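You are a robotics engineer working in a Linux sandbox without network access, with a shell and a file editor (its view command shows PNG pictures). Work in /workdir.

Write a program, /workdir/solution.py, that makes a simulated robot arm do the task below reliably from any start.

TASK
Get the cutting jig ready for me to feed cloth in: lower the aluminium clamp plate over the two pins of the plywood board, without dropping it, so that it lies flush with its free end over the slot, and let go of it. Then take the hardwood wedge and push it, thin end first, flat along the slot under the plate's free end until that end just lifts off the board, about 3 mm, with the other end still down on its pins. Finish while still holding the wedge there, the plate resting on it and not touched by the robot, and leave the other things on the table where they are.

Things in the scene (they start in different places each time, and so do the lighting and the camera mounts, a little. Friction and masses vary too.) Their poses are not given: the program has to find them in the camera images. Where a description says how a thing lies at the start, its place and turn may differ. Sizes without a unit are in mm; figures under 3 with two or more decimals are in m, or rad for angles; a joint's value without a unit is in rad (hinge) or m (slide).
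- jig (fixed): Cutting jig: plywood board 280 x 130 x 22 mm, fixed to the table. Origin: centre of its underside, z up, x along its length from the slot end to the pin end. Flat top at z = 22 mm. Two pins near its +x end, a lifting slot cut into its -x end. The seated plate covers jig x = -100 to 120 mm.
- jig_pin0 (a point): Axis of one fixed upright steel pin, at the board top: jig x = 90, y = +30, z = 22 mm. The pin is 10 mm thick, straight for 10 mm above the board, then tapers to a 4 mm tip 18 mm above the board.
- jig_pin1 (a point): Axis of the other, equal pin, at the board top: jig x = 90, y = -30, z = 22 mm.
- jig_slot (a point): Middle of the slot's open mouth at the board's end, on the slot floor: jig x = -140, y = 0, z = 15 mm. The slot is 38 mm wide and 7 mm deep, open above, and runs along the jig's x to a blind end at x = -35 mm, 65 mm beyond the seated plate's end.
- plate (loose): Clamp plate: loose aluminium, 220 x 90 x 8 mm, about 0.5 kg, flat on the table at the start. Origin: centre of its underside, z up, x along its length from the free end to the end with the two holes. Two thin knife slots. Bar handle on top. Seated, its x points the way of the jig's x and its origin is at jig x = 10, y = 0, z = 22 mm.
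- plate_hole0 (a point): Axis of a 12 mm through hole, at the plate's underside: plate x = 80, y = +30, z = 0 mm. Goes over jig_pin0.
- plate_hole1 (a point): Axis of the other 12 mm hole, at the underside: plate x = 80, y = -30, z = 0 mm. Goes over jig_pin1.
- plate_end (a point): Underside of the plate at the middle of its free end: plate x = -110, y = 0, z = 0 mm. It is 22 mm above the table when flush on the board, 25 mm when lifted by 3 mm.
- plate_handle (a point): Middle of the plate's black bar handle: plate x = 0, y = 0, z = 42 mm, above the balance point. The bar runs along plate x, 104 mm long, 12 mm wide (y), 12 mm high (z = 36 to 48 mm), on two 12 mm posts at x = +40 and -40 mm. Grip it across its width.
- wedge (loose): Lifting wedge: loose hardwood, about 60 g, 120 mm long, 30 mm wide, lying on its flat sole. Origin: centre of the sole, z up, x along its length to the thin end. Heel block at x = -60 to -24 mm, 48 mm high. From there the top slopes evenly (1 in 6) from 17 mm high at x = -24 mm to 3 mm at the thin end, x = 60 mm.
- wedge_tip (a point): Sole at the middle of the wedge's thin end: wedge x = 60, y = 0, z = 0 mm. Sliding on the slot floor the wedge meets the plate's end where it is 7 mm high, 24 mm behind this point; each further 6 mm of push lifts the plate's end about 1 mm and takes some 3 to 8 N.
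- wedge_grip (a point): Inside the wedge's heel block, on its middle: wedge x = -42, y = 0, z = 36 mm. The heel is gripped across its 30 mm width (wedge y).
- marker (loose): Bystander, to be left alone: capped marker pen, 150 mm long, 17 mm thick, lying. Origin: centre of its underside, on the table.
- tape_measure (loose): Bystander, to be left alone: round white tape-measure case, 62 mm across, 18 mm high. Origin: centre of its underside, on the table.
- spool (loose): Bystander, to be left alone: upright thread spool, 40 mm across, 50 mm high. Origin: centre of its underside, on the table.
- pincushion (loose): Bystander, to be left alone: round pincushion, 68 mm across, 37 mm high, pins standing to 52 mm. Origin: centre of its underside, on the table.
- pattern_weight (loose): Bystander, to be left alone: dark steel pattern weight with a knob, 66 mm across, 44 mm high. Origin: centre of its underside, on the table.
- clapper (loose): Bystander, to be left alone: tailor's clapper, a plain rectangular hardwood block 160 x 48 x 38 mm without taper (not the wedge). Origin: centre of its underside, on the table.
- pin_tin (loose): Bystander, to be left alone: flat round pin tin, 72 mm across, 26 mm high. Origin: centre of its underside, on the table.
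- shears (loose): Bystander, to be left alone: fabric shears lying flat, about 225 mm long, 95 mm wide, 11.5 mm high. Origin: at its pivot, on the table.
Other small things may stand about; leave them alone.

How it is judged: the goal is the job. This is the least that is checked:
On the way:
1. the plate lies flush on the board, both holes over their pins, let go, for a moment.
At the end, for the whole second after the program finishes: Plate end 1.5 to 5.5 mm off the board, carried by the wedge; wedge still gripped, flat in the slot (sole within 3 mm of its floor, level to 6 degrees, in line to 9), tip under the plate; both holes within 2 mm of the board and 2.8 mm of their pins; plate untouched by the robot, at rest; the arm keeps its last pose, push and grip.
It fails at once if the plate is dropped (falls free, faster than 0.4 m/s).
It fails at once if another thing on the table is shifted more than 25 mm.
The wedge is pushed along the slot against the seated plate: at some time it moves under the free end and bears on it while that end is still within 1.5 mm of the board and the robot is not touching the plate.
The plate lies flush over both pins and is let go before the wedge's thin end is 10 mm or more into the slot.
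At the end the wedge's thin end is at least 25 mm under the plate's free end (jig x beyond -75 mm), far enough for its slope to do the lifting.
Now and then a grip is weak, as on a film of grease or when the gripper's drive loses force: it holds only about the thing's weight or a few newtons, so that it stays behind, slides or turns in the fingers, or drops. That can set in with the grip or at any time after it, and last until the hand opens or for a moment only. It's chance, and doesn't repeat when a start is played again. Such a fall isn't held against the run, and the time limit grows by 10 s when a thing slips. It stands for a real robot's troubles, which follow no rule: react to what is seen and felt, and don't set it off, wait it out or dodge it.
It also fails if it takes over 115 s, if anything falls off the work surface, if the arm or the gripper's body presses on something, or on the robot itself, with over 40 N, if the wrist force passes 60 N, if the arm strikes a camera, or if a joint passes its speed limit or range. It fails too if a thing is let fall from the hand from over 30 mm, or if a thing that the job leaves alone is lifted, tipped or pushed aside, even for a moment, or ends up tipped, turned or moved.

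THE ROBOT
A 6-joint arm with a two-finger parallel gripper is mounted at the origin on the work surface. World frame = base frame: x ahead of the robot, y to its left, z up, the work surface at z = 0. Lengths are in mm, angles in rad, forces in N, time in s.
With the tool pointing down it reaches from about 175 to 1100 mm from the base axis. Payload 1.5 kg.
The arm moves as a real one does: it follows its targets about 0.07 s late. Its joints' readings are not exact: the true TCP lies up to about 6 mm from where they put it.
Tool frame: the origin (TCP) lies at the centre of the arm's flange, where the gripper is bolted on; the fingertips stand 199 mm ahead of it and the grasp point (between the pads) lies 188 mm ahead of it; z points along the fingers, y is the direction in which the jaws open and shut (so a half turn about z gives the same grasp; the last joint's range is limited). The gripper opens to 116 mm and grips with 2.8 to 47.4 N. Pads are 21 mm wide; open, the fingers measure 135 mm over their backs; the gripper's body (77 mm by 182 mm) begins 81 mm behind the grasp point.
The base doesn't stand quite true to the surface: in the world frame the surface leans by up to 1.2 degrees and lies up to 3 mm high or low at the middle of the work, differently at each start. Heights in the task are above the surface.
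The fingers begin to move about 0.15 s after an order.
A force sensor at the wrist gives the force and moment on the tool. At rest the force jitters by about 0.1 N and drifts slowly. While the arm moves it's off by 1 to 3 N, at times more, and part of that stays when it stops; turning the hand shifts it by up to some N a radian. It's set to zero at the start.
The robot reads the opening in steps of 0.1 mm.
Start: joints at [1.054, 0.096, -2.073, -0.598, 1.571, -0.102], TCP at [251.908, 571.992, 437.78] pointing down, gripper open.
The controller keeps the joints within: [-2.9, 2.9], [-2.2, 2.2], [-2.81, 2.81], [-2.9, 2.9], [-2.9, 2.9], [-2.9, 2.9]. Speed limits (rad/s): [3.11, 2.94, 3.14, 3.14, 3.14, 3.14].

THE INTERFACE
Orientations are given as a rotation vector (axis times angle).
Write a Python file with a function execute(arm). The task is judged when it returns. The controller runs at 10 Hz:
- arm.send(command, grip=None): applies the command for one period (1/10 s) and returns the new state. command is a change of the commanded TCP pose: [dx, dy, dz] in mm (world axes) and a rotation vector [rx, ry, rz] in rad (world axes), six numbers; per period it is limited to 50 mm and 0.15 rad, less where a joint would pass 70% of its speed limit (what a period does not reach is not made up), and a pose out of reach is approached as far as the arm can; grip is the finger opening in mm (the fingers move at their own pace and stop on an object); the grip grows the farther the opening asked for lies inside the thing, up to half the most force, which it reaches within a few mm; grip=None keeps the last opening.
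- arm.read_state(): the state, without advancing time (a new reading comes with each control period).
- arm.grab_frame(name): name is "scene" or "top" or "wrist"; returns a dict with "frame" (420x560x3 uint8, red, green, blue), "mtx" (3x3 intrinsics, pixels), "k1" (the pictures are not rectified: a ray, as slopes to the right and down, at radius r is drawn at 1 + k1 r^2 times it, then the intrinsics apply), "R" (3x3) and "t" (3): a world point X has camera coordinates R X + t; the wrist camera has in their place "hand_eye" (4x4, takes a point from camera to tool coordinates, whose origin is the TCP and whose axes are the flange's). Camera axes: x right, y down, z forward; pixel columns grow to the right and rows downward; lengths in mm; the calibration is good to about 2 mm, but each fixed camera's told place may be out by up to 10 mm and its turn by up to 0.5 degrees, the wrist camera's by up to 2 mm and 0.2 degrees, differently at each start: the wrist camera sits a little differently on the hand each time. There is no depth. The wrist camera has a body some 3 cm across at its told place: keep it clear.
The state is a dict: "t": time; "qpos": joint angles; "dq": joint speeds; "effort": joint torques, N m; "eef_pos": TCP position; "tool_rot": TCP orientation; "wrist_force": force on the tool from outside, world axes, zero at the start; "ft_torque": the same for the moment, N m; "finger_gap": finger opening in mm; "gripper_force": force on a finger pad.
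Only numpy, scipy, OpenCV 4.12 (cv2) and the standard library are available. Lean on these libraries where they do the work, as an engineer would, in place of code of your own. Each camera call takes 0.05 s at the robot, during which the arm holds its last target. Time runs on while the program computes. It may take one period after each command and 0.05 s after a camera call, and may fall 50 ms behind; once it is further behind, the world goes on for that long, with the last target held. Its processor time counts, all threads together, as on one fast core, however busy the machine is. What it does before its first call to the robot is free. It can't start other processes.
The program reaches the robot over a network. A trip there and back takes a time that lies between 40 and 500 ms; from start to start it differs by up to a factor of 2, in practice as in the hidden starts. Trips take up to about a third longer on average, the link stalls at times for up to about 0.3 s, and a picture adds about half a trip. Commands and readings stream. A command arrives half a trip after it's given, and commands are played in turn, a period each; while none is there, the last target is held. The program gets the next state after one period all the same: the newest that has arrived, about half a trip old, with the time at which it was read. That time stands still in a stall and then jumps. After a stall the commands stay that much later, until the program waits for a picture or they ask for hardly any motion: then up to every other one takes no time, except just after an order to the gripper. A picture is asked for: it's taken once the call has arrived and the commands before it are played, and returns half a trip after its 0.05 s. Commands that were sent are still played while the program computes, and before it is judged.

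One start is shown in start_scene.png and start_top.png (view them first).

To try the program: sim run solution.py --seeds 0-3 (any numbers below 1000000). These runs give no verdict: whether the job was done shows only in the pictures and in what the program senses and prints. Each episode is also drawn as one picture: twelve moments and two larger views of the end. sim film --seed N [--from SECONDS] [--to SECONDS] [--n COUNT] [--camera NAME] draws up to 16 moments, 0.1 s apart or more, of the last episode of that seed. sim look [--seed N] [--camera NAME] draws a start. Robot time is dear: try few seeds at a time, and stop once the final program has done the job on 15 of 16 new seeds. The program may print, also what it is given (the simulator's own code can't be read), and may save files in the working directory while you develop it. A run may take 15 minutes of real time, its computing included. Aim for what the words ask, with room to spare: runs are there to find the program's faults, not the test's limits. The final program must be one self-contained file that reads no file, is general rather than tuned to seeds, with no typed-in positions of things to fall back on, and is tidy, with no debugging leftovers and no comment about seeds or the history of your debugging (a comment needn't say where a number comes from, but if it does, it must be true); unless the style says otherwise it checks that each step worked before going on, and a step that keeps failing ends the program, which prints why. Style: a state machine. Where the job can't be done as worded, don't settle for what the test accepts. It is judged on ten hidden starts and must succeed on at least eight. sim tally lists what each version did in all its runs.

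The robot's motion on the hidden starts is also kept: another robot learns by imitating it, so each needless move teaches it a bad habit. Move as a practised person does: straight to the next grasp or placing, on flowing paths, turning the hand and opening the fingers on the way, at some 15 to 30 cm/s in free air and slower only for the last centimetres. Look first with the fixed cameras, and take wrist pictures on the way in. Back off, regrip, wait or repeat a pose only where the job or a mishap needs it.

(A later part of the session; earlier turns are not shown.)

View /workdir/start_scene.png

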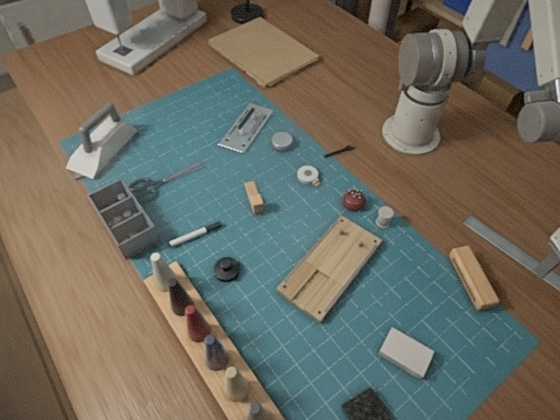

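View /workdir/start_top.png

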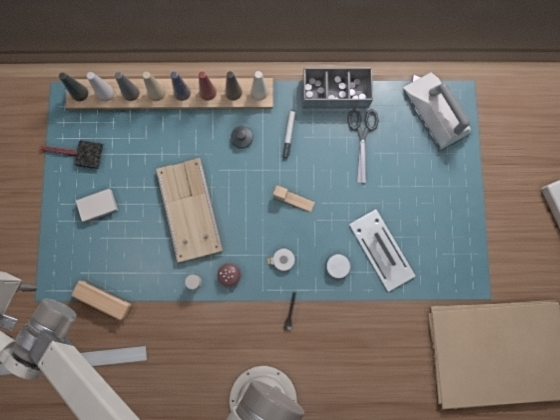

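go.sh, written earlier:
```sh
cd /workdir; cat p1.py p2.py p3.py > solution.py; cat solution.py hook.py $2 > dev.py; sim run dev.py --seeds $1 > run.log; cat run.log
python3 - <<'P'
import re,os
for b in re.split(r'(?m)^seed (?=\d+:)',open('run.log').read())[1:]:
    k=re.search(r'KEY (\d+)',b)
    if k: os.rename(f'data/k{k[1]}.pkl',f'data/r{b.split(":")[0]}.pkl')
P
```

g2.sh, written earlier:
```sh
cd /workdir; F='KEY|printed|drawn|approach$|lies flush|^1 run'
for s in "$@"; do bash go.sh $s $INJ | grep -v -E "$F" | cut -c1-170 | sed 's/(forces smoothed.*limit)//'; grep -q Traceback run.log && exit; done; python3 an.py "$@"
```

```bash
cd /workdir && cat p1.py
```

```bash
cd /workdir && cat p2.py; cat go.sh g2.sh mk.sh hook.py
```

```bash
cd /workdir && sed -n 1,330p p3.py
```

```bash
cd /workdir && sed -n 331,800p p3.py
```

```text
"""Seat the clamp plate on the cutting jig, then lift its free end with the wedge.

The fixed cameras find the three things roughly.  Wrist pictures taken on the way in
give their full poses by fitting edge models, and the wrist force tells when they touch.
Lengths are in mm, angles in rad, forces in N.  Poses are 4x4 matrices.
"""
from collections import Counter, deque, namedtuple
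from itertools import product

import cv2
import numpy as np
from numpy.linalg import inv, norm
from scipy.optimize import least_squares
from scipy.spatial import ConvexHull
from scipy.spatial.transform import Rotation

cv2.setNumThreads(1)
DEG = np.pi / 180


# ---------------------------------------------------------------- geometry

def pose(position=(0, 0, 0), rotvec=(0, 0, 0)):
    T = np.eye(4)
    T[:3, :3] = Rotation.from_rotvec(np.array(rotvec, float)).as_matrix()
    T[:3, 3] = position
    return T


def turn(angle):
    return pose(rotvec=(0, 0, angle))


def nod(angle):
    return pose(rotvec=(0, angle, 0))


def about(point, rotation):
    return pose(point) @ rotation @ inv(pose(point))


def raised(T, height):
    return pose((0, 0, height)) @ T


def apply(T, points):
    return np.asarray(points, float) @ T[:3, :3].T + T[:3, 3]


def rotvec_of(T):
    return Rotation.from_matrix(T[:3, :3]).as_rotvec()


def heading(T):
    return np.arctan2(T[1, 0], T[0, 0])


def lean(T):
    return np.arccos(np.clip(T[2, 2], -1, 1))


def unit(v):
    return v / norm(v, axis=-1, keepdims=True)


def dot(a, b):
    return (a * b).sum(axis=-1)


def box(xs, ys, zs):
    return ConvexHull(list(product(xs, ys, zs)))


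def disc(x, y, z, radius):
    a = np.linspace(0, 2 * np.pi, 13)
    return np.c_[x + radius * np.cos(a), y + radius * np.sin(a), np.full(a.size, z)]


def rectangle(xs, ys, z):
    return np.array([(xs[i], ys[j], z) for i, j in ((0, 0), (1, 0), (1, 1), (0, 1), (0, 0))], float)


def hidden_by(solid, points, eye, margin):
    """Which points have the convex solid, grown by margin, between them and the eye."""
    normals, offsets = solid.equations[:, :3], solid.equations[:, 3] - margin
    start = points @ normals.T + offsets
    rate = (eye - points) @ normals.T + 1e-9
    crossing = -start / rate
    enter = np.where(rate < 0, crossing, 0).max(axis=1).clip(min=0)
    leave = np.where(rate > 0, crossing, 1).min(axis=1)
    return enter < leave


UP = np.array([0.0, 0.0, 1.0])
POINT_DOWN = pose(rotvec=(np.pi, 0, 0))
TCP_TO_HAND = pose((0, 0, 188))          # "hand" is the tool frame moved to the grasp point


# ---------------------------------------------------------------- models of the things

class Thing:
    """Convex solids with marks on them, and the edges by which a camera can place them.

    size: length, width and height of the outline seen from above.  parts: pairs of a solid and
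    the radius of its edges.  cutouts, inlays: outlines on top.  dark: shapes that look dark from
    afar.  grip, width: where the thing is gripped, and how wide it is there.
    """

    RIDGE, RIM, INLAY = range(3)

    def __init__(self, name, size, wooden, least_score, parts, cutouts=(), inlays=(), dark=(),
                 grip=None, width=None, room=None):
        self.name, self.size, self.wooden, self.dark = name, size, wooden, dark
        self.least_score, self.grip, self.width, self.room = least_score, grip, width, room
        self.solids = [solid for solid, _ in parts]
        rows = [row for part in parts for row in self._ridges(*part)]
        for outlines, kind in ((cutouts, self.RIM), (inlays, self.INLAY)):
            for outline in outlines:
                for a, b in zip(outline, outline[1:]):
                    rows += self._samples(a, b, UP, unit(np.cross(UP, b - a)), kind, 0)
        self.points, self.tangents, self.face_a, self.face_b, self.kinds, self.radii = map(np.array, zip(*rows))

    @staticmethod
    def _samples(a, b, *properties):
        step = 1.5 if np.argmax(abs(b - a)) == 1 else 4.0     # denser on the few edges that run across
        n = max(1, int(norm(b - a) / step))
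        return [(a + (b - a) * (i + 0.5) / n, unit(b - a), *properties) for i in range(n)]

    def _ridges(self, solid, radius):
        """Samples along a solid's edges, except where it joins another solid."""
        others = [s.equations for s in self.solids if s is not solid]
        normals = solid.equations[:, :3]
        for i, neighbours in enumerate(solid.neighbors):
            for j in neighbours:
                if i < j and normals[i] @ normals[j] < 0.99:
                    a, b = solid.points[np.intersect1d(solid.simplices[i], solid.simplices[j])]
                    corner = radius * unit(b - a)
                    for row in self._samples(a + corner, b - corner, normals[i], normals[j], self.RIDGE, radius):
                        if all((e @ np.r_[row[0], 1]).max() > 0.6 for e in others):
                            yield row

    def edges_seen_from(self, eye):
        """Points, tangents and outward directions of the edges that show cleanly from the eye."""
        sight = unit(eye - self.points)
        facing = np.c_[dot(sight, self.face_a), dot(sight, self.face_b)]
        least, most = facing.min(axis=1), facing.max(axis=1)
        seen = (least < 0) & (most >= 0)
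        seen |= (self.kinds == self.RIDGE) & (self.radii == 0) & (least > 0.2)
        seen |= self.kinds == self.INLAY
        for solid in self.solids:
            seen &= ~hidden_by(solid, self.points, eye, -0.2)
        bisector = self.face_a + self.face_b
        outward = unit(np.cross(sight, self.tangents))
        outward[dot(outward, bisector) < 0] *= -1
        points = self.points + self.radii[:, None] * (outward - bisector)
        return points[seen], self.tangents[seen], outward[seen]

    def hand_on(self, side):
        """The hand's pose in the thing's frame; side is 0 (camera towards +x) or pi."""
        return pose(self.grip) @ turn(side) @ POINT_DOWN


BOARD_TOP, SLOT_FLOOR, PIN_HEIGHT = 22.0, 15.0, 18.0

SCREWS = [disc(x, y, BOARD_TOP + 0.3, 3.9) for x in (-125, 125) for y in (-52, 52)]
PINS = [np.r_[disc(90, y, BOARD_TOP, 5), disc(90, y, BOARD_TOP + 12, 5)] for y in (-30, 30)]
JIG = Thing(
    "jig", (280, 130, 20), wooden=True, least_score=0.4,
    parts=[(box((-140, 140), (-65, 65), (0, SLOT_FLOOR)), 0),
           (box((-35, 140), (-65, 65), (SLOT_FLOOR, BOARD_TOP)), 0),
           (box((-140, -35), (19, 65), (SLOT_FLOOR, BOARD_TOP)), 0),
           (box((-140, -35), (-65, -19), (SLOT_FLOOR, BOARD_TOP)), 0)],
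    inlays=SCREWS, dark=SCREWS + PINS)

HANDLE = box((-52, 52), (-6, 6), (36, 48))
HOLES = [disc(80, y, 8, 6.3) for y in (-30, 30)]
KNIFE_SLOTS = [rectangle((-76.5, 56.5), (y - 3.35, y + 3.35), 8) for y in (-34, 34)]
PLATE = Thing(
    "plate", (220, 90, 8), wooden=False, least_score=0.5,
    parts=[(box((-110, 110), (-45, 45), (0, 8)), 0), (HANDLE, 4)],
    cutouts=HOLES + KNIFE_SLOTS, dark=HOLES + KNIFE_SLOTS + [HANDLE.points],
    grip=(0, 0, 35), width=12, room=18)

# The wedge's outline shows about half a millimetre inside its nominal size.
RAMP = ConvexHull([(x, y, z) for x, top in ((-24.4, 17), (59.4, 3)) for y in (-14.65, 14.65) for z in (0, top)])
WEDGE = Thing(
    "wedge", (120, 30, 15), wooden=True, least_score=0.65,
    parts=[(box((-59.4, -24.4), (-14.6, 14.6), (0, 47.6)), 3), (RAMP, 0)], grip=(-40, 0, 33), width=30, room=36)


def on_board_border(points):
    return outside(JIG, points) > -0.5


# ---------------------------------------------------------------- vision

# share: the part of the visible edges that match.  doubt: the position's uncertainty on each axis.
Fit = namedtuple("Fit", "pose share doubt")

# A plan is a map of the table ahead of the arm: columns along x, rows along y.
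CELL, PLAN_CORNER, PLAN_SIZE = 4.0, np.array([150.0, -680.0]), (180, 340)
PLAN_CELLS = np.dstack([PLAN_CORNER + CELL * np.indices(PLAN_SIZE).T, np.zeros(PLAN_SIZE[::-1])])


def outside(thing, points):
    """How far points in the thing's frame lie outside its rectangle."""
    return (abs(points[..., :2]) - np.divide(thing.size[:2], 2)).max(axis=-1)


def footprint(thing, angle):
    """A patch of plan around the thing: how far each cell lies outside it."""
    n = int((norm(thing.size[:2]) / 2 + 45) / CELL)
    y, x = np.mgrid[-n:n + 1, -n:n + 1] * CELL
    return outside(thing, apply(turn(-angle), np.dstack([x, y, 0 * x])))


class View:
    """An undistorted picture and the pose of the camera that took it."""

    def __init__(self, shot, camera):
        self.K = np.array(shot["mtx"], float)
        self.camera, self.eye = camera, camera[:3, 3]
        self.P = self.K @ inv(camera)[:3]
        self.rgb = cv2.undistort(shot["frame"], self.K, np.array([shot["k1"], 0, 0, 0]))

    def project(self, points):
        h = apply(self.P, points)
        return h[..., :2] / h[..., 2:]

    def at_height(self, pixel, z):
        ray = inv(self.P[:, :3]) @ np.r_[pixel, 1]
        return self.eye + ray * (z - self.eye[2]) / ray[2]


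class FixedView(View):
    """A fixed camera's picture, sorted by colour into mat, wood and bare metal."""

    def __init__(self, shot):
        super().__init__(shot, inv(np.r_[np.c_[shot["R"], shot["t"]], [[0, 0, 0, 1]]]))
        r, g, b = cv2.split(cv2.GaussianBlur(self.rgb.astype(np.float32), (0, 0), 0.6))
        self.grey = (r + g + b) / 3
        self.mat = np.clip(((g + b) / 2 - r - 6) / 16, 0, 1)
        self.wood = np.clip((r - b - 10) / 15, 0, 1)
        self.metal = (1 - self.mat) * np.clip((32 - r + b) / 12, 0, 1)

    def plan(self, image, z):
        """The image as a plan of what lies at height z."""
        cell_to_world = [[CELL, 0, PLAN_CORNER[0]], [0, CELL, PLAN_CORNER[1]], [0, 0, z], [0, 0, 1]]
        return cv2.warpPerspective(image, self.P @ cell_to_world, PLAN_SIZE,
                                   flags=cv2.INTER_LINEAR | cv2.WARP_INVERSE_MAP)

    def silhouette(self, thing, T):
        """A mask of the thing in the picture, with a margin."""
        mask = np.zeros(self.grey.shape, np.float32)
        for solid in thing.solids:
            cv2.fillConvexPoly(mask, cv2.convexHull(np.int32(self.project(apply(T, solid.points)) + 0.5)), 1)
        return cv2.dilate(mask, np.ones((7, 7)))

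    def candidates(self, thing, count=3):
        """Poses, up to a half turn, of the patches most like the thing in colour and size."""
        plan = self.plan(self.wood if thing.wooden else self.metal, thing.size[2])
        angles = np.arange(0, 180, 6) * DEG
        scores = []
        for angle in angles:
            distance = footprint(thing, angle)
            inside, around = distance < 0, (distance > 0) & (distance < 14)
            kernel = np.float32(inside / inside.sum() - around / around.sum())
            scores.append(cv2.filter2D(plan, -1, kernel, borderType=cv2.BORDER_REPLICATE))
        best = np.max(scores, axis=0)
        for _ in range(count):
            column, row = cv2.minMaxLoc(best)[3]
            angle = angles[np.argmax([score[row, column] for score in scores])]
            yield pose((*(PLAN_CORNER + CELL * np.array([column, row])), 0)) @ turn(angle)
            cv2.circle(best, (column, row), int(thing.size[0] / 2 / CELL), -1, cv2.FILLED)

    def match(self, thing, T, slack=10):
        """Correlate a sketch of the thing with the picture near T; returns score and shifted pose."""
        outline = self.project(apply(T, np.vstack([s.points for s in thing.solids])))
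        corner = np.floor(outline.min(axis=0)) - 5
        size = (np.ceil(outline.max(axis=0)) + 6 - corner).astype(int)

        def sketch(shapes, zoom=4):
            canvas = np.zeros(size[::-1] * zoom, np.float32)
            for shape in shapes:
                pixels = (self.project(apply(T, shape)) - corner + 0.5) * zoom
                cv2.fillConvexPoly(canvas, cv2.convexHull(pixels.astype(np.int32)), 1)
            return cv2.resize(canvas, tuple(size), interpolation=cv2.INTER_AREA)

        def window(image):
            return cv2.getRectSubPix(image, tuple(size + 2 * slack), tuple(corner + (size - 1) / 2))

        body = sketch([s.points for s in thing.solids])
        score = cv2.matchTemplate(window(self.wood if thing.wooden else self.metal), body, cv2.TM_CCOEFF_NORMED)
        if thing.dark:
            dark = cv2.morphologyEx(window(self.grey), cv2.MORPH_BLACKHAT, np.ones((7, 7)))
            score = (score + cv2.matchTemplate(dark, sketch(thing.dark), cv2.TM_CCOEFF_NORMED)) / 2
        _, best, _, place = cv2.minMaxLoc(score)
        moved = T.copy()
        moved[:3, 3] = self.at_height(self.project(T[:3, 3]) + place - slack, T[2, 3])
        return best, moved


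def find(thing, top, scene):
    """Score and rough pose of a thing lying on the table, from both fixed cameras."""
    found = []
    for candidate, flip in product(top.candidates(thing), (0, np.pi)):
        score, T = max((top.match(thing, candidate @ turn(flip + a * DEG), 5) for a in (-2, 0, 2)),
                       key=lambda m: m[0])
        found.append(((score + scene.match(thing, T)[0]) / 2, T))
    return max(found, key=lambda m: m[0])


class WristView(View):
    """A wrist picture, in which things are placed by their edges."""

    LAST_ROW = 328      # the gripper's body fills the picture below this row
    DIRECTIONS = 8
    GRID_PITCH, GRID_HEIGHT = 50.0, 0.5     # of the lines printed on the cutting mat
    CHANNELS = np.array([[1 / 3, 1 / 3, 1 / 3], [1.2, 0, -1.2], [1.2, -1.2, 0]])   # grey, warmth, redness
    LINEAR = np.float32((np.arange(256) / 255) ** 2.2)     # blur shifts no edge in linear light

    def __init__(self, shot, tcp, gap):
        super().__init__(shot, tcp @ np.array(shot["hand_eye"]))
        self.hand = tcp @ TCP_TO_HAND
        # The camera looks along the face of the +y pad, which is therefore given some margin.
        half = gap / 2
        fingers = [box((-11, 11), ys, (100, 199)) for ys in ((-half - 10, -half), (half - 2.5, half + 10))]
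        carriages = [box((-14, 14), (s * half, s * (half + 40)), (80, 107)) for s in (-1, 1)]
        self.gripper = [(solid, tcp) for solid in fingers + carriages]
        self.colour = cv2.transform(np.float32(self.rgb), self.CHANNELS)
        self.light = cv2.transform(cv2.LUT(self.rgb, self.LINEAR), self.CHANNELS)

    def blockers(self, covers):
        return self.gripper + [(solid, at) for thing, at in covers for solid in thing.solids]

    def outline(self, thing, T):
        """Model points, pixels and outward normals in the picture of a thing's edge samples."""
        points, tangents, outward = thing.edges_seen_from(apply(inv(T), self.eye))
        pixels, ahead, outside = self.project(apply(T, [points, points + tangents, points + outward]))
        normals = unit(ahead - pixels)[:, ::-1] * (-1, 1)
        normals[dot(normals, outside - pixels) < 0] *= -1
        return points, pixels, normals

    def edges(self, thing, T, covers):
        """The outline, less what is outside the picture or behind the gripper or a covering thing."""
        points, pixels, normals = self.outline(thing, T)
        seen = ((pixels > 4) & (pixels < (self.rgb.shape[1] - 5, self.LAST_ROW))).all(axis=1)
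        for solid, at in self.blockers(covers):
            seen &= ~hidden_by(solid, apply(inv(at) @ T, points), apply(inv(at), self.eye), 1.5)
        return points[seen], pixels[seen], normals[seen]

    def edge_maps(self, image, covers, border):
        """Saturated edge strength across several directions; a neutral value where nothing can be seen."""
        neutral = 0.4
        blind = np.zeros(image.shape[:2], np.uint8)
        blind[self.LAST_ROW:] = 1
        for solid, at in self.blockers(covers):
            cv2.fillConvexPoly(blind, cv2.convexHull(np.int32(self.project(apply(at, solid.points)))), 1)
        blind = cv2.dilate(blind, np.ones((7, 7))) > 0
        smooth = cv2.GaussianBlur(cv2.medianBlur(image, 5), (0, 0), 1.2)
        dx, dy = (cv2.Sobel(smooth, -1, *order, scale=1 / 8) for order in ((1, 0), (0, 1)))
        maps = []
        for a in np.arange(self.DIRECTIONS) * np.pi / self.DIRECTIONS:
            slope = np.atleast_3d(cv2.addWeighted(dx, np.cos(a), dy, np.sin(a), 0))
            power = cv2.transform(slope * slope, np.ones((1, slope.shape[2])))
            maps.append(np.pad(np.where(blind, neutral, power / (power + 80)), border, constant_values=neutral))
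        return maps

    def search(self, thing, guesses, reach, covers=()):
        """The guesses, each shifted by up to reach pixels onto the picture's edges, best first."""
        # Only the border with the mat counts for the jig: the rules along its sides would mislead.
        image = 3 * np.clip(self.colour[..., 2], -30, 0) if thing is JIG else self.colour
        maps, span = self.edge_maps(image, covers, 2 * reach + 1), 2 * reach + 1
        ranked = []
        for T in guesses:
            points, pixels, normals = self.outline(thing, T)
            if thing is JIG:
                pixels, normals = pixels[on_board_border(points)], normals[on_board_border(points)]
            corners = np.clip(pixels + reach + 1, 0, np.subtract(maps[0].shape[::-1], span))
            directions = np.arctan2(normals[:, 1], normals[:, 0]) / np.pi * self.DIRECTIONS
            votes = np.zeros((span, span), np.float32)
            for u, v, k in np.rint(np.c_[corners, directions]).astype(int).tolist():
                votes += maps[k % self.DIRECTIONS][v:v + span, u:u + span]
            _, score, _, place = cv2.minMaxLoc(votes / len(pixels))
            moved = T.copy()
            moved[:3, 3] = self.at_height(self.project(T[:3, 3]) + place - reach, T[2, 3])
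            ranked.append((score, moved))
        return [T for _, T in sorted(ranked, key=lambda r: -r[0])]

    def edge_offsets(self, pixels, normals, reach, by_mat):
        """Distance along each normal to the likeliest edge, and whether there is one.
        Where by_mat is set, a step from wood to mat is preferred."""
        step = 0.5
        s = np.arange(-reach - 1.5, reach + 1.75, step)
        grid = np.float32(pixels[:, None] + s[:, None] * normals[:, None])
        sideways = np.float32(normals[:, None, ::-1] * (-1, 1))
        profile = np.mean([cv2.remap(self.light, grid + k * sideways, None, cv2.INTER_LINEAR,
                                     borderMode=cv2.BORDER_REPLICATE) for k in (-1, 0, 1)], axis=0)
        rise = profile[:, 4:] - profile[:, :-4]
        contrast = 120 * norm(rise, axis=2) / np.sqrt(profile[..., :1].mean(axis=1) + 0.005)   # grey levels
        before, here, after, s = contrast[:, :-2], contrast[:, 1:-1], contrast[:, 2:], s[3:-3]
        merit = here * ((here >= before) & (here > after)) * np.exp(-(s / reach) ** 2)
        if by_mat.any():
            beyond = profile[by_mat, 5:-1]
            teal = -beyond[..., 2] / (beyond[..., 0] + 0.005)
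            merit[by_mat] *= np.clip(teal / 0.3, 0.25, 1) * (rise[by_mat, 1:-1, 1] < 0)
        peak = np.arange(len(pixels)), merit.argmax(axis=1)
        bend = np.maximum(2 * here[peak] - before[peak] - after[peak], 1e-3)
        between = np.clip((after[peak] - before[peak]) / (2 * bend), -1, 1)
        return s[peak[1]] + step * between, merit[peak] > 10

    def fit(self, thing, guess, shift, twist, covers=(), pivot=(0, 0, 0), reaches=(5, 5, 3, 2, 2)):
        """Refine a pose on the edges.  shift (mm) and twist (degrees) say how far off the
        guess may be, along and about the thing's own axes through the pivot.  reaches: how far
        (pixels) edges are looked for in each round."""
        spread = np.r_[np.broadcast_to(shift, 3), np.broadcast_to(twist, 3) * DEG]
        before, after = guess @ pose(pivot), inv(pose(pivot))

        def at(x):
            return before @ pose(*np.split(x * spread, 2)) @ after

        x = np.zeros(6)
        for r in reaches:
            points, pixels, normals = self.edges(thing, at(x), covers)
            if len(points) < 12:
                return Fit(guess, 0.0, spread[:3])
            offsets, valid = self.edge_offsets(pixels, normals, r, (thing is JIG) & on_board_border(points))
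            J = np.array([dot(self.project(apply(at(x + d), points)) - pixels, normals)
                          for d in np.eye(6) * 1e-3]).T / 1e-3
            change = np.zeros(6)
            for scale in (r, r / 2, r / 3, r / 4):
                weighted = J.T * valid / (1 + ((offsets - J @ change) / scale) ** 2)
                change = np.linalg.solve(weighted @ J + np.eye(6), weighted @ offsets - x)
            x += change
        matched = valid & (abs(offsets - J @ change) < 1.0)
        doubt = np.sqrt(np.diag(inv((J.T * matched) @ J + np.eye(6)))) * spread
        return Fit(at(x), matched.sum() / max(len(matched), 40), doubt[:3])

    def table(self, guess):
        """A frame lying on the table, from the size and slant of the mat's grid; None if it is unclear."""
        lines = cv2.morphologyEx(self.colour[..., 0], cv2.MORPH_TOPHAT, np.ones((5, 5))) > 25
        mat = cv2.erode(np.uint8(cv2.medianBlur(self.colour[..., 2], 5) < -15), np.ones((9, 9))) > 0
        rows, columns = np.nonzero((lines & mat)[:self.LAST_ROW])
        if len(rows) < 600:
            return None
        rays = np.c_[columns, rows, np.ones(len(rows))][::1 + len(rows) // 1500] @ inv(self.P[:, :3]).T

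        def on_grid(T):
            eye, local = apply(inv(T), self.eye), rays @ T[:3, :3]
            return (eye - local * eye[2] / local[:, 2:])[:, :2] / self.GRID_PITCH

        def phases(T):
            return np.exp(2j * np.pi * on_grid(T)).mean(axis=0)

        def misses(x):
            off = (on_grid(start @ pose(x[:3], x[3:] * DEG)) + 0.5) % 1 - 0.5
            return self.GRID_PITCH * np.where(abs(off[:, 0]) < abs(off[:, 1]), off[:, 0], off[:, 1])

        below = guess @ pose((*apply(inv(guess), self.eye)[:2], 0))
        start = max((below @ turn(a * DEG) for a in range(0, 90, 2)), key=lambda T: abs(phases(T)).sum())
        start = start @ pose((*np.angle(phases(start)) / (2 * np.pi) * self.GRID_PITCH, 0))
        x = least_squares(misses, np.zeros(6), loss="soft_l1", f_scale=0.5, max_nfev=20).x
        if np.mean(abs(misses(x)) < 1.2) < 0.75 or abs(x[2]) > 12 or norm(x[3:5]) > 3:
            return None
        return start @ pose(x[:3] - self.GRID_HEIGHT * UP, x[3:] * DEG)
```

```text
# ---------------------------------------------------------------- motion

PERIOD = 0.1
ARM_OFFSET = 64.0                        # the flange runs this far beside the arm's plane
WRIST_RANGE = 2.88
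FAST, BRISK, TURN_RATE = 270.0, 160.0, 1.25


def base_angle(position):
    x, y = position[..., 0], position[..., 1]
    return np.arctan2(y, x) - np.arcsin(ARM_OFFSET / np.hypot(x, y))


def coordinates(hand):
    """Position, tilt (2) and yaw of a hand pose, the yaw unwound as the last joint needs it."""
    tilt = Rotation.align_vectors([hand[:3, 2]], [(0, 0, -1)])[0].as_rotvec()
    base = base_angle(hand[:3, 3])
    yaw = heading(pose(rotvec=-tilt) @ hand)
    return np.r_[hand[:3, 3], tilt[:2], base + (yaw - base + np.pi) % (2 * np.pi) - np.pi]


def hand_pose(q):
    return pose(q[:3], (q[3], q[4], 0)) @ turn(q[5]) @ POINT_DOWN


def wrist_angle(hand):
    q = coordinates(hand)
    return base_angle(q) - q[5]


class Robot:
    """Streams smooth hand paths to the arm and keeps its newest readings."""

    def __init__(self, arm):
        self.arm = arm
        self.state = arm.read_state()
        self.target = coordinates(self.hand)
        self.pad_forces = deque([0.0] * 3, maxlen=3)
        self.last_hold = self.hand       # where the pads last pressed on something

    def note(self, state):
        fresh = state["t"] > self.state["t"]
        self.state = state
        if fresh:
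            self.pad_forces.append(state["gripper_force"])
        if state["gripper_force"] > 0 and self.gap > 8:
            self.last_hold = self.hand

    @property
    def tcp(self):
        return pose(self.state["eef_pos"], self.state["tool_rot"])

    @property
    def hand(self):
        return self.tcp @ TCP_TO_HAND

    @property
    def aim(self):
        return hand_pose(self.target)

    @property
    def gap(self):
        return self.state["finger_gap"]

    def step(self, q=None, grip=None):
        q = self.target if q is None else q
        old, new = (hand_pose(c) @ inv(TCP_TO_HAND) for c in (self.target, q))
        self.note(self.arm.send(np.r_[new[:3, 3] - old[:3, 3], rotvec_of(new @ inv(old))], grip=grip))
        self.target = q

    def move(self, *legs, grip=None, stop=None, blend=5):
        """Follow (hand pose, speed) legs with rounded corners.  Returns False if stop() cut it short."""
        knots, times = [self.target], [0.0]
        for hand, speed in legs:
            knots.append(coordinates(hand))
            change = knots[-1] - knots[-2]
            times.append(times[-1] + max(norm(change[:3]) / speed, norm(change[3:]) / TURN_RATE, 1e-3))
        ticks = np.linspace(0, times[-1], int(np.ceil(times[-1] / PERIOD)) + 1)
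        window = np.hanning(blend + 2)[1:-1]
        steps = np.array([np.convolve(np.diff(np.interp(ticks, times, c)), window / window.sum())
                          for c in np.transpose(knots)]).T
        path = self.target + steps.cumsum(axis=0)
        path[:, 5] = np.clip(path[:, 5], base_angle(path) - WRIST_RANGE, base_angle(path) + WRIST_RANGE)
        for q, step in zip(path, steps):
            self.step(q, grip)
            grip = None
            if stop and stop():
                while norm(step[:2]) > 6:       # brake gently from travelling speed
                    step = step * (0.5, 0.5, 0, 0, 0, 0)
                    self.step(self.target + step)
                return False
        return True

    def wait(self, done, seconds):
        for _ in range(round(seconds / PERIOD)):
            if done():
                return True
            self.step()
        return done()

    def look(self, settle):
        """Take a wrist picture, once the arm has had some periods to catch up with its target."""
        for _ in range(settle):
            self.step()
        shot = self.arm.grab_frame("wrist")
        self.note(self.arm.read_state())
        return WristView(shot, self.tcp, self.gap)


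cd /workdir; cat p1.py p2.py p3.py > solution.py; cat solution.py hook.py $2 > dev.py; sim run dev.py --seeds $1 > run.log; cat run.log
python3 - <<'P'
import re,os
for b in re.split(r'(?m)^seed (?=\d+:)',open('run.log').read())[1:]:
    k=re.search(r'KEY (\d+)',b)
    if k: os.rename(f'data/k{k[1]}.pkl',f'data/r{b.split(":")[0]}.pkl')
P
cd /workdir; F='KEY|printed|drawn|approach$|lies flush|^1 run'
for s in "$@"; do bash go.sh $s $INJ | grep -v -E "$F" | cut -c1-170 | sed 's/(forces smoothed.*limit)//'; grep -q Traceback run.log && exit; done; python3 an.py "$@"
mk () 
{ 
    cat > inj.py <<E
_s=Log.send;_n=[0]
def send(s,c,grip=None):
    if s.tag=='$1':
        _n[0]+=1
        if _n[0]==$2: grip=s.job.thing.width+$3
        if _n[0]==$2+$4: grip=s.job.thing.width-12
    return _s(s,c,grip)
Log.send=send
E

}

import pickle,os
VERB=0
exec(open('/workdir/dbg.py').read())
np.set_printoptions(precision=2,suppress=True,linewidth=200,legacy='1.25')
def sh(T): return np.r_[T[:3,3],rotvec_of(T)/DEG]
class Log:
    def __init__(s,a): s.a=a;s.L=[];s.S=[];s.F=[];s.tag=''
    def send(s,c,grip=None):
        st=s.a.send(c,grip=grip);s.L.append((s.tag,s.r.target.copy(),st));return st
    def read_state(s): return s.a.read_state()
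    def grab_frame(s,n):
        f=s.a.grab_frame(n);s.S.append((n,f,s.a.read_state(),s.tag));return f
_fit=WristView.fit
def execute(arm):
    arm=Log(arm);job=Job(arm);arm.r=job.robot;arm.job=job
    def fit(v,th,g,shift,twist,covers=(),**k):
        F=_fit(v,th,g,shift,twist,covers,**k);arm.F.append((len(arm.S)-1,th.name,g,tuple(F),[(a.name,b) for a,b in covers]))
        ref=job.poses[th] if th is JIG or arm.tag=='approach' else g
        if VERB or 0: print('      fit',th.name,sh(inv(ref)@F.pose),'%.2f'%F.share,F.doubt)
        return F
    WristView.fit=fit
    def wrap(n):
        f=getattr(job,n)
        def g():
            arm.tag=n;r=job.robot
            if n in 'survey reach_down grasp carry_plate seat_plate release_plate carry_wedge enter_slot'.split(): return f()
            print('%.1f'%r.state['t'],n,*(('side %.0f'%job.side,sh(inv(job.goal)@r.hand@job.held),job.load()) if n in('check_lift',) else ()));return f()
        g.__name__=n;setattr(job,n,g)
    for n in 'survey approach reach_down grasp carry_plate seat_plate release_plate carry_wedge enter_slot adjust_wedge back_out check_lift let_go resurvey set_down right_wedge'.split():
        if hasattr(job,n): wrap(n)
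    try:
        job.run();print('END',sh(inv(job.poses[JIG]@in_slot(job.tips[-1]))@job.robot.hand@job.held),job.load())
    except Failure as e: print('Stopped',e)
    finally:
        k=int(arm.S[0][1]['frame'].astype(int).sum());print('KEY',k)
        pickle.dump((arm.L,arm.S,arm.F),open(f'/workdir/data/k{k}.pkl','wb'))
```

```text
# ---------------------------------------------------------------- the job

SEAT = pose((10, 0, BOARD_TOP))          # the seated plate in the jig's frame
PLATE_POINTS = [(80, 30, 0), (80, -30, 0), (-110, 0, 0)]     # both holes and the free end
PLATE_END = -99.0                        # jig x of the free end once the play on the pins is taken up
WEDGE_TIP, TIP_HEIGHT, WEDGE_SLOPE = 60.0, 3.0, 1 / 6
LIFT, MOST_LIFT = 3.1, 4.2               # the wedge goes in deeper only to make room for its heel

# Jig x of the wedge's tip as it comes down into the slot, and as its slope meets the plate.
ENTRY_TIP = PLATE_END - 13
BEARING_TIP = PLATE_END + (BOARD_TOP - SLOT_FLOOR - TIP_HEIGHT) / WEDGE_SLOPE

CARRY_HEIGHT = 76.0                      # of a carried thing's underside: clears the things about
LOOK_HEIGHT = 105.0                      # of the hand above its grip when the picture is taken
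OPEN_MARGIN, SQUEEZE = 28.0, 12.0        # finger opening beyond, and inside, a thing's width
CLOSING_PERIODS = 4                      # from the order until the fingers are on the thing
ARM_LAG = 0.6                            # how far the arm stops short of its target
SLIP = 3.2                               # a carried wedge that has moved this far is gripped afresh
FIRM_GRIP, TOUCH, OBSTACLE = 16.0, 2.5, 16.0
GOOD_MATCH, FAIR_MATCH, POOR_MATCH = 0.8, 0.66, 0.55
MOST_TRIES = 7


class Failure(Exception):
    """The job cannot be finished."""


def in_slot(tip, height=0.0, tilt=0.0):
    """The wedge's pose in the jig's frame: its tip at jig x = tip, above the slot floor, its heel tilted up."""
    return pose((tip, 0, SLOT_FLOOR + height)) @ nod(tilt) @ pose((-WEDGE_TIP, 0, 0))


def plan_stroke(clutter):
    """Tip positions along the slot, and at each the tilt that keeps heel and fingers above the clutter.

    The tilt is zero throughout unless something stands right behind the slot, and always zero at the end.
    """
    x, y, top = clutter[clutter[:, 0] < -JIG.size[0] / 2 - 16].T
    length, half_width, margin = WEDGE.size[0], WEDGE.width / 2, 3.0
    usual, deepest = BEARING_TIP + np.divide((LIFT, MOST_LIFT), WEDGE_SLOPE)
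    if ((x > deepest - length + margin) & (abs(y) < half_width)).any():
        raise Failure("something stands where the wedge's heel has to go")

    tips = np.linspace(ENTRY_TIP, deepest, 28)
    tilts = []
    for tip in tips[:-1]:
        under_sole = (x > tip - length - margin) & (abs(y) < half_width + margin)
        under_finger = (x > tip - length + 9 - margin) & (abs(y) < half_width + 10 + margin)
        rise = np.select([under_sole, under_finger], [top - SLOT_FLOOR, top - SLOT_FLOOR - 20])
        tilts.append(np.arctan2(rise, tip - x).max(initial=max(0, tilts[-1] - 6 * DEG) if tilts else 0))
    tilts = np.r_[tilts, 0]
    last = max(usual, tips[np.argmax(tilts == 0)])
    return np.r_[tips[tips < last], last], np.r_[tilts[tips < last], 0]


def lift_by(wedge):
    """How far a wedge, posed in the jig's frame, holds the plate's end above the board."""
    ramp = apply(wedge, [(WEDGE_TIP - d, 0, TIP_HEIGHT + d * WEDGE_SLOPE) for d in (100, -100)])
    return np.interp(PLATE_END, ramp[:, 0], ramp[:, 2]) - BOARD_TOP


def sole_gap(wedge):
    """How far the part of a wedge's sole that is in the slot lies above the floor."""
    return apply(wedge, [(WEDGE_TIP, 0, 0), (WEDGE_TIP - 80, 0, 0)])[:, 2].min() - SLOT_FLOOR


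def best_of(fits):
    return max(fits, key=lambda fit: fit.share)


class Job:
    """The state machine.  Each state is a method that does one step, checks it and returns the next.

    The usual course:
        survey > approach > reach_down > grasp > carry_plate > seat_plate > release_plate > turn_to_wedge
               > approach > reach_down > grasp > carry_wedge > enter_slot > check_lift
    A slip leads through let_go, resurvey or set_down back to approach.  set_down also turns
    a thing that the wrist's range cannot bring to the jig in one grip.
    """

    def __init__(self, arm):
        self.arm, self.robot = arm, Robot(arm)
        self.home = self.robot.aim
        self.thing = PLATE               # the thing being worked on
        self.poses = {}                  # where each thing is thought to lie
        self.measured = set()            # the things that the wrist camera has placed
        self.handled = set()             # the things that have been gripped
        self.table = np.eye(4)           # a frame lying on the table
        self.free = None                 # plan of where things may be set down
        self.clutter = None              # points on top of whatever stands about, in the jig's frame
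        self.tips = self.tilts = None    # the wedge's stroke along the slot
        self.side = 0.0                  # which way round the hand grips
        self.held = None                 # the held thing's pose in the hand's frame
        self.unloaded = None             # the readings before the hand or its load touched anything
        self.plate_felt = False          # whether the plate has borne on the wedge

    def run(self):
        tries = Counter()
        state = self.survey
        while state:
            tries[state, self.thing] += 1
            if tries[state, self.thing] > MOST_TRIES:
                raise Failure(f"{state.__name__} was tried {MOST_TRIES} times for the {self.thing.name}")
            state = state()

    def say(self, text):
        print(f"{self.robot.state['t']:5.1f} s: {text}")

    # ---- what is known

    @property
    def goal(self):
        return self.poses[JIG] @ (SEAT if self.thing is PLATE else in_slot(ENTRY_TIP))

    @property
    def covers(self):
        """The resting things that may hide the one being worked on."""
        return [(PLATE, self.poses[PLATE])] if self.thing is WEDGE else []

    def hand_for(self, T):
        """The hand's pose that puts the held thing at T."""
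        return T @ inv(self.held)

    def on_table(self, T, height=0.0):
        """The pose laid level at a height above the table, at the same place and heading."""
        local = inv(self.table) @ T
        return self.table @ pose((*local[:2, 3], height)) @ turn(heading(local))

    def may_be_propped(self):
        """Whether the thing has been handled and is now so near the board that it may lie on or against it."""
        centre = (inv(self.poses[JIG]) @ self.poses[self.thing])[:3, 3]
        return self.thing in self.handled and outside(JIG, centre) < self.thing.size[0] / 2

    def plate_is_seated(self):
        error = abs(apply(inv(self.poses[JIG] @ SEAT) @ self.poses[PLATE], PLATE_POINTS) - PLATE_POINTS)
        return JIG in self.measured and (error < (5, 5, 3)).all()

    def tip_in_jig(self, wedge):
        return apply(inv(self.poses[JIG]) @ wedge, (WEDGE_TIP, 0, 0))

    def goal_in_range(self):
        return abs(wrist_angle(self.hand_for(self.goal))) < WRIST_RANGE

    def choose_side(self):
        """The way round to grip that turns the wrist least; one that also reaches the jig is preferred."""
        def cost(side):
            grip = self.thing.hand_on(side)
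            now, pick, place = map(wrist_angle, (self.robot.aim, self.poses[self.thing] @ grip, self.goal @ grip))
            limit = WRIST_RANGE - 0.03
            return abs(pick) > limit, abs(place) > limit, abs(pick - now) + abs(place - pick)
        return min((0.0, np.pi), key=cost)

    def free_place(self, now):
        """The pose on bare mat soonest reached from now, in which the thing can be gripped either way round."""
        thing, places = self.thing, []
        for angle in heading(now) + np.arange(-90, 91, 15) * DEG:
            in_the_way = cv2.filter2D(np.float32(~self.free), -1, np.float32(footprint(thing, angle) < thing.room))
            clear = PLAN_CELLS[in_the_way < 0.5]
            if len(clear):
                distances = norm(clear[:, :2] - now[:2, 3], axis=1)
                T = self.on_table(pose(clear[distances.argmin()]) @ turn(angle))
                if all(abs(wrist_angle(T @ thing.hand_on(side))) < WRIST_RANGE - 0.12 for side in (0, np.pi)):
                    swing = abs(wrist_angle(T @ thing.hand_on(self.side)) - wrist_angle(self.robot.aim))
                    places.append((distances.min() / FAST + swing / TURN_RATE, T))
        if not places:
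            raise Failure(f"there is no room to set the {thing.name} down")
        return min(places, key=lambda place: place[0])[1]

    # ---- what is seen

    def look_from_afar(self, things):
        top, scene = FixedView(self.arm.grab_frame("top")), FixedView(self.arm.grab_frame("scene"))
        self.free = top.plan(cv2.medianBlur(top.mat, 3), SLOT_FLOOR) > 0.5
        for thing in things:
            score, T = find(thing, top, scene)
            if score < thing.least_score:
                self.say(f"the fixed cameras do not show the {thing.name} lying upright")
                return False
            self.poses[thing] = self.on_table(T)
            if thing is not JIG:
                self.free |= top.plan(top.silhouette(thing, T), 0) > 0
        return True

    def look(self, settle=2):
        """Take a wrist picture and measure the table in it; also tells whether that worked."""
        view = self.robot.look(settle)
        table = view.table(self.table)
        if table is not None:
            self.table = table
        return view, table is not None

    def see_lying(self, view, level_known):
        """Fit the thing where it is thought to lie; failing that, at any heading nearby."""
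        thing, rough = self.thing, self.poses[self.thing]
        flat = [(0, 0)], (6, 6, 0.1 if level_known else 4), (0.05, 0.05, 3) if level_known else (0.6, 0.6, 3)
        propped = [(z, 0) for z in (8, 15, 23, 31)] + list(product((10, 22), (-10, 10))), 6, (6, 6, 3)

        def fit_among(angles, reach, rests, shift, twist):
            guesses = [self.on_table(rough, z) @ turn(a * DEG) @ nod(pitch * DEG) for a in angles for z, pitch in rests]
            fit = best_of(view.fit(thing, T, shift, twist, self.covers)
                          for T in view.search(thing, guesses, reach, self.covers)[:min(12, 2 + len(guesses) // 10)])
            return best_of([fit, view.fit(thing, fit.pose @ turn(np.pi), shift, twist)]) if thing is PLATE else fit

        fits = []
        for angles, reach in ((range(-9, 10, 3), 45), (range(0, 360, 5), 90)):
            fits.append(fit_among(angles, reach, *flat))
            if self.may_be_propped():
                other = fit_among(angles, reach, *propped)
                fits.append(other._replace(share=other.share - 0.08))     # a freer fit always matches a little better
            if best_of(fits).share > FAIR_MATCH:
                break
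        return best_of(fits)

    def see_gripped_wedge(self):
        """Place the wedge in the fingers while it still rests, and its height is known.

        Little of the held wedge shows, too little to tell a shift along it from one in height.
        """
        view, level_known = self.look(settle=CLOSING_PERIODS)
        wedge = self.poses[WEDGE]
        if level_known and (not self.may_be_propped() or (wedge - self.on_table(wedge))[2, 3] < 5):
            wedge = self.on_table(wedge)
        square = rotvec_of(inv(wedge) @ view.hand @ inv(WEDGE.hand_on(self.side)))[2]
        wedge = wedge @ about(WEDGE.grip, turn(square))
        fit = best_of(view.fit(WEDGE, T, (3, 3, 0.1), (0.1, 0.1, 0.2), self.covers, pivot=WEDGE.grip)
                      for T in (wedge, *view.search(WEDGE, [wedge], 10)))
        self.poses[WEDGE] = fit.pose if fit.share > POOR_MATCH else wedge

    def see_held(self, view, pushed=False):
        """Update the held thing's pose in the hand.  A carried wedge slides down, a pushed one back.
        Returns how far it has slid or swung (mm), which is infinite if it cannot be made out."""
        thing, expected = self.thing, view.hand @ self.held

        def fit_from(T, shift):
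            return view.fit(thing, T, shift, (0.2, 2, 0.2), self.covers, pivot=thing.grip)

        if thing is WEDGE and view.fit(thing, expected, 0.2, 0.1, self.covers, reaches=(1.5, 1.5)).share > GOOD_MATCH:
            return 0.0                   # its edges are where they were; a wider look could settle on the grain
        fit = fit_from(expected, 2.5 if thing is PLATE else (2, 0.4, 0.2) if pushed else (0.2, 0.4, 1.5))
        if fit.share < GOOD_MATCH:
            slide = np.array((-1, 0, 0) if pushed else (0, 0, -1))
            pitches = range(-3, 82, 3) if thing is WEDGE and not pushed else range(-12, 13, 3)
            slips = [expected @ pose(slide * d) @ about(thing.grip, nod(pitch * DEG))
                     for d in range(0, 25, 4) for pitch in pitches]
            other = best_of(fit_from(T, (1, 0.4, 1)) for T in view.search(thing, slips, 4)[:4])
            if other.share > max(FAIR_MATCH, fit.share + 0.12):
                fit = other
        if fit.share < POOR_MATCH:
            return np.inf
        slip = inv(expected @ pose(thing.grip)) @ fit.pose @ pose(thing.grip)
        slid = max(norm(slip[:3, 3]), lean(slip) * thing.size[0] / 2)
        if thing is WEDGE and not pushed and slid < SLIP:       # its height is better known from the grasp
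            fit = fit_from(expected, 0.3)
        if thing is PLATE or slid > SLIP / 2:
            self.held = inv(view.hand) @ fit.pose
        return slid

    def see_slot(self, view, level_known):
        """Update the jig from its slot end, seen past the held wedge.  False if it is not found."""
        mouth = pose((-JIG.size[0] / 2, 0, 0))
        covers = self.covers + [(WEDGE, view.hand @ self.held)]
        guess = self.on_table(self.poses[JIG] @ mouth) @ inv(mouth) if level_known else self.poses[JIG]
        fit = best_of(view.fit(JIG, T, (3, 3, 0.1 if level_known else 1), (0.05, 0.05, 0.3), covers, pivot=mouth[:3, 3])
                      for T in (*view.search(JIG, [guess], 22, covers), guess))
        if fit.share > POOR_MATCH:
            self.poses[PLATE] = fit.pose @ inv(self.poses[JIG]) @ self.poses[PLATE]
            self.poses[JIG] = fit.pose
        return fit.share > POOR_MATCH

    # ---- what is felt, and moves guided by it

    def tare(self):
        self.unloaded = self.robot.state

    def load(self, reading="wrist_force"):
        return np.subtract(self.robot.state[reading], self.unloaded[reading])

    def lost(self):
        return self.robot.gap < self.thing.width - 3

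    def weak(self):
        return max(self.robot.pad_forces) < FIRM_GRIP

    def carry(self, *legs):
        """Lift the held thing straight up and take it through (pose, speed) legs.  False if the grip fails."""
        now = self.robot.aim @ self.held
        climb = self.on_table(now, CARRY_HEIGHT)[2, 3] - now[2, 3]
        if climb > 25:
            legs = ((raised(now, climb), BRISK), *legs)
        return self.robot.move(*[(self.hand_for(T), speed) for T, speed in legs],
                               stop=lambda: self.lost() or self.weak())

    def lower(self, place, stages, feel_below):
        """Lower the held thing onto a place through (height, speed) stages until it bears on it.
        Returns the height at which it met something, or None if it did not."""
        def height():
            return (inv(place) @ self.robot.hand @ self.held)[2, 3]

        def met():
            return self.lost() or norm(self.load()) > OBSTACLE or (height() < feel_below and self.load()[2] > TOUCH)

        self.tare()
        legs = [(self.hand_for(place @ pose((0, 0, z))), speed) for z, speed in stages]
        if self.robot.move(*legs, blend=3, stop=met) and not self.robot.wait(met, 0.4):
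            return None
        return height()

    def push(self, *legs):
        """Take the wedge through (pose in the jig, speed) legs.  Returns the state to go on with."""
        def blocked():
            bearing = self.tip_in_jig(self.robot.hand @ self.held)[0] > BEARING_TIP
            self.plate_felt |= bearing and norm(self.load("ft_torque")) > 0.12
            return self.lost() or norm(self.load()) > OBSTACLE

        if self.robot.move(*[(self.hand_for(self.poses[JIG] @ T), speed) for T, speed in legs], blend=3, stop=blocked):
            return self.check_lift
        return self.let_go if self.lost() else self.back_out

    def open_hand(self, ease=False):
        """Open the fingers; with ease, the arm stops pressing down as they do."""
        robot = self.robot
        robot.step(coordinates(raised(robot.hand, ARM_LAG)) if ease else None, grip=self.thing.width + OPEN_MARGIN)
        if not robot.wait(lambda: robot.gap > self.thing.width + 3, 3):
            raise Failure("the gripper does not open")

    def after_slip(self):
        if self.lost():
            return self.let_go
        self.say(f"the {self.thing.name} is slipping in the fingers")
        return self.set_down
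```

```text

    # ---- states: fetching a thing

    def survey(self):
        if not self.look_from_afar((JIG, PLATE, WEDGE)):
            return self.survey
        # Heights are not measured: whatever is not mat is taken to be as tall as the tallest bystander.
        inset = CELL * cv2.distanceTransform(np.uint8(~self.free), cv2.DIST_L2, 3)[~self.free]
        self.clutter = apply(inv(self.poses[JIG]), PLAN_CELLS[~self.free])
        self.clutter[:, 2] = np.interp(inset, (4, 10, 16), (30, 39, 54))
        return self.approach

    def approach(self):
        """Move above the thing, turning and opening on the way, and place it with the wrist camera."""
        robot, thing, rough = self.robot, self.thing, self.poses[self.thing]
        self.side = self.choose_side()
        above = self.on_table(rough, LOOK_HEIGHT) @ thing.hand_on(self.side)
        legs = [(above, FAST)]
        climb = above[2, 3] - 15 - robot.aim[2, 3]
        if climb > 0:
            legs.insert(0, (raised(robot.aim, climb), FAST))
        robot.move(*legs, grip=thing.width + OPEN_MARGIN)

        fit = self.see_lying(*self.look())
        if fit.share < FAIR_MATCH or lean(fit.pose) > 25 * DEG:
            self.say(f"the wrist camera does not find the {thing.name}")
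            return self.resurvey
        if not self.measured:            # the first close look corrects the fixed cameras for all things
            error = pose(fit.pose[:3, 3] - rough[:3, 3])
            self.poses = {other: self.on_table(error @ T) for other, T in self.poses.items()}
        self.poses[thing] = fit.pose
        self.measured.add(thing)
        if thing is PLATE and self.plate_is_seated():
            return self.turn_to_wedge
        grip = fit.pose @ thing.hand_on(self.side)
        below = norm((grip - above)[:2, 3]) < 45 and abs(wrist_angle(grip) - wrist_angle(above)) < 0.3
        return self.reach_down if below and abs(wrist_angle(grip)) < WRIST_RANGE else self.approach

    def reach_down(self):
        robot, thing = self.robot, self.thing
        grip = self.poses[thing] @ thing.hand_on(self.side)
        self.tare()
        if not robot.move((grip @ pose((0, 0, -50)), 200), (grip @ pose((0, 0, -12)), BRISK), (grip, 70),
                          stop=lambda: norm(self.load()) > OBSTACLE, blend=4):
            self.say(f"the fingers met something on the way to the {thing.name}")
            return self.approach
        return self.grasp

    def grasp(self):
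        robot, thing = self.robot, self.thing
        robot.step(grip=thing.width - SQUEEZE)
        if thing is WEDGE:
            self.see_gripped_wedge()
        robot.wait(lambda: robot.gap < thing.width + 3, 1.8)
        firm = robot.wait(lambda: min(robot.pad_forces[-1], robot.pad_forces[-2]) > FIRM_GRIP, 0.7)
        between = abs(robot.gap - thing.width) < 3
        if not (firm and between):
            self.say(f"no firm grip on the {thing.name}")
            self.open_hand()
            return self.grasp if between else self.approach
        self.held = inv(robot.hand) @ self.poses[thing]
        self.handled.add(thing)
        if not self.goal_in_range():
            self.say(f"the wrist cannot turn the {thing.name} far enough in one grip")
            return self.set_down
        if thing is PLATE:
            return self.carry_plate
        x, y, z = self.tip_in_jig(self.poses[WEDGE])
        return self.adjust_wedge if PLATE_END < x < 0 and abs(y) < 10 and z < BOARD_TOP else self.carry_wedge

    # ---- states: the plate

    def carry_plate(self):
        """Bring the plate over the board, just so far along it that the camera sees the board's end."""
        place = self.goal @ pose((8 if self.side == 0 else -30, 0, 0))
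        legs = [(self.on_table(place, BOARD_TOP + PIN_HEIGHT + 20), BRISK)]
        if norm((place - self.robot.aim)[:2, 3]) > 45:
            legs.insert(0, (self.on_table(place, CARRY_HEIGHT), FAST))
        if not self.carry(*legs):
            return self.after_slip()
        view, level_known = self.look()
        if self.lost() or self.see_held(view) > 25:
            return self.after_slip()

        covers = [(PLATE, view.hand @ self.held)]
        heights, shift, tilt = ([0], (6, 6, 0.4), 0.1) if level_known else (range(-8, 9, 4), 6, 0.5)
        guesses = [self.on_table(self.poses[JIG], z) @ turn(a * DEG) for a in range(-4, 5) for z in heights]
        fit = best_of(view.fit(JIG, T, shift, (tilt, tilt, 2), covers)
                      for T in view.search(JIG, guesses, 30, covers)[:3])
        if fit.share > FAIR_MATCH:
            self.poses[JIG] = fit.pose
        if fit.share < GOOD_MATCH or fit.doubt.max() > 1:
            self.say("the board's end does not show past the plate")
            self.poses[JIG] = self.poses[JIG] @ pose((10 * np.cos(self.side), 0, 0))
            return self.carry_plate
        self.measured.add(JIG)
        return self.seat_plate if self.goal_in_range() else self.set_down

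    def seat_plate(self):
        """Lower the plate, slowly onto the pins' tips and again onto the board, until that takes its weight."""
        height = self.lower(self.goal, [(PIN_HEIGHT + 9, 90), (PIN_HEIGHT - 4, 28), (3, 32), (0.5, 12), (-3, 2.5)],
                            feel_below=1.5)
        if self.lost():
            return self.let_go
        if height is None or height > 4:
            self.say("the plate did not come down on the board")
            self.robot.move((self.hand_for(raised(self.goal, PIN_HEIGHT + 20)), 60), blend=3, stop=self.lost)
            return self.let_go if self.lost() else self.carry_plate
        return self.release_plate

    def release_plate(self):
        self.open_hand(ease=True)
        fit = self.robot.look(settle=0).fit(PLATE, self.goal, 2, 1)
        self.poses[PLATE] = fit.pose if fit.share > FAIR_MATCH else self.goal
        if fit.share > FAIR_MATCH and self.plate_is_seated():
            return self.turn_to_wedge
        self.say("the plate is not seen to lie flush")
        return self.approach

    # ---- states: the wedge

    def turn_to_wedge(self):
        self.say("the plate lies flush over its pins")
        self.thing = WEDGE
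        self.tips, self.tilts = plan_stroke(self.clutter)
        if self.tilts.any():
            self.say("something stands behind the slot: the wedge has to start heel up and level out past it")
        return self.approach

    def carry_wedge(self):
        """Bring the wedge over the slot; a camera behind the heel has to go a little farther to see the board."""
        place = self.goal @ pose((0 if self.side == 0 else 15, 0, 0))
        if not self.carry((self.on_table(place, CARRY_HEIGHT), FAST)):
            return self.after_slip()
        view, level_known = self.look()
        if self.lost() or self.weak() or self.see_held(view) > SLIP:
            return self.after_slip()
        if not self.see_slot(view, level_known):
            self.say("the board's end does not show past the wedge")
            self.poses[JIG] = self.poses[JIG] @ pose((5, 0, 0))
            return self.carry_wedge
        return self.enter_slot

    def enter_slot(self):
        """Lower the thin end into the slot just short of the plate and slide it in, all in one stroke.

        The sole comes down to the floor only as it slides: the hand dips as it sets off
        along the slot, and an arm that presses on the floor strays from its line.
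        """
        descent = [(in_slot(ENTRY_TIP, z, self.tilts[0]), speed) for z, speed in ((24, BRISK), (11, 70))]
        heights = np.interp(self.tips, (ENTRY_TIP, PLATE_END, BEARING_TIP, self.tips[-1]), (2.4, 1.5, 0.4, -0.1))
        stroke = [(in_slot(tip, z, tilt), 40 if PLATE_END < tip < BEARING_TIP else 25)
                  for tip, z, tilt in zip(self.tips, heights, self.tilts)]
        self.tare()
        return self.push(*descent, *stroke)

    def check_lift(self):
        """Work out the lift from where the wedge is seen to lie in the jig."""
        view, level_known = self.look()
        self.see_slot(view, level_known)
        wedge = inv(self.poses[JIG]) @ view.hand @ self.held
        if self.load()[2] > TOUCH or sole_gap(wedge) < 0:       # it is pressed on the slot's floor
            self.held = self.held @ pose((0, 0, -sole_gap(wedge)))
        if self.lost() or self.see_held(view, pushed=True) > 5 or self.robot.pad_forces[-1] < FIRM_GRIP:
            return self.let_go
        wedge = inv(self.poses[JIG]) @ view.hand @ self.held
        lift = lift_by(wedge)
        if not 2.2 < lift < 4.8 or lean(wedge) > 3.5 * DEG or sole_gap(wedge) > 1.8:
            self.say(f"the wedge, which lifts the plate {lift:.1f} mm, needs adjusting")
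            return self.adjust_wedge
        if not self.plate_felt:
            return self.back_out
        self.say(f"done: the wedge holds the plate's end about {lift:.1f} mm off the board")
        return None

    # ---- states: putting things right

    def adjust_wedge(self):
        shortfall = self.tip_in_jig(self.robot.aim @ self.held) - self.tip_in_jig(self.robot.hand @ self.held)
        return self.push((in_slot(self.tips[-1] + np.clip(shortfall[0], 0, 4)), 22))

    def back_out(self):
        """Draw the wedge back the way it came."""
        self.say("the wedge has not gone in under the plate")
        tip, _, z = self.tip_in_jig(self.robot.hand @ self.held)
        way = [in_slot(x, max(1.5, z - SLOT_FLOOR), tilt)
               for x, tilt in zip(self.tips, self.tilts) if x <= max(tip, ENTRY_TIP)]
        self.robot.move(*[(self.hand_for(self.poses[JIG] @ T), 50) for T in reversed(way)], blend=3)
        return self.carry_wedge

    def let_go(self):
        """Open the hand after a slip and look for the thing where it was last held firmly."""
        self.say(f"the {self.thing.name} has slipped")
        self.poses[self.thing] = self.robot.last_hold @ self.held
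        self.open_hand()
        return self.approach

    def resurvey(self):
        """Take the arm out of the fixed cameras' view and find the thing again."""
        robot = self.robot
        robot.move((raised(robot.aim, max(0, 170 - robot.aim[2, 3])), FAST), (self.home, FAST))
        return self.approach if self.look_from_afar([self.thing]) else self.resurvey

    def set_down(self):
        """Put the held thing level on bare mat, to grip it afresh."""
        robot, thing = self.robot, self.thing
        place = self.free_place(robot.aim @ inv(thing.hand_on(self.side)))
        legs = [(self.on_table(place, CARRY_HEIGHT) @ thing.hand_on(self.side), FAST)]
        legs.insert(0, (raised(robot.aim, max(0, legs[0][0][2, 3] - robot.aim[2, 3])), BRISK))
        if not robot.move(*legs, stop=self.lost):
            return self.let_go
        view, _ = self.look()
        if self.lost():
            return self.let_go
        seen = np.isfinite(self.see_held(view))

        # The hand leans to undo a swing; what it cannot undo, the table pushes back.
        swing = rotvec_of(thing.hand_on(self.side) @ self.held)[1]
        excess = swing - np.clip(swing, -35 * DEG, 35 * DEG)
        self.held = self.held @ pose(thing.grip) @ nod(-excess) @ inv(pose(thing.grip))
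        place = self.on_table(place)
        brisk_to = 12 if seen and excess == 0 else 60
        self.lower(place, [(60, BRISK), (brisk_to, 100), (4, 30), (-8, 6)], feel_below=6)
        self.open_hand(ease=True)
        self.poses[thing] = place
        return self.approach


def execute(arm):
    try:
        Job(arm).run()
    except Failure as reason:
        print(f"Stopped: {reason}.")
```

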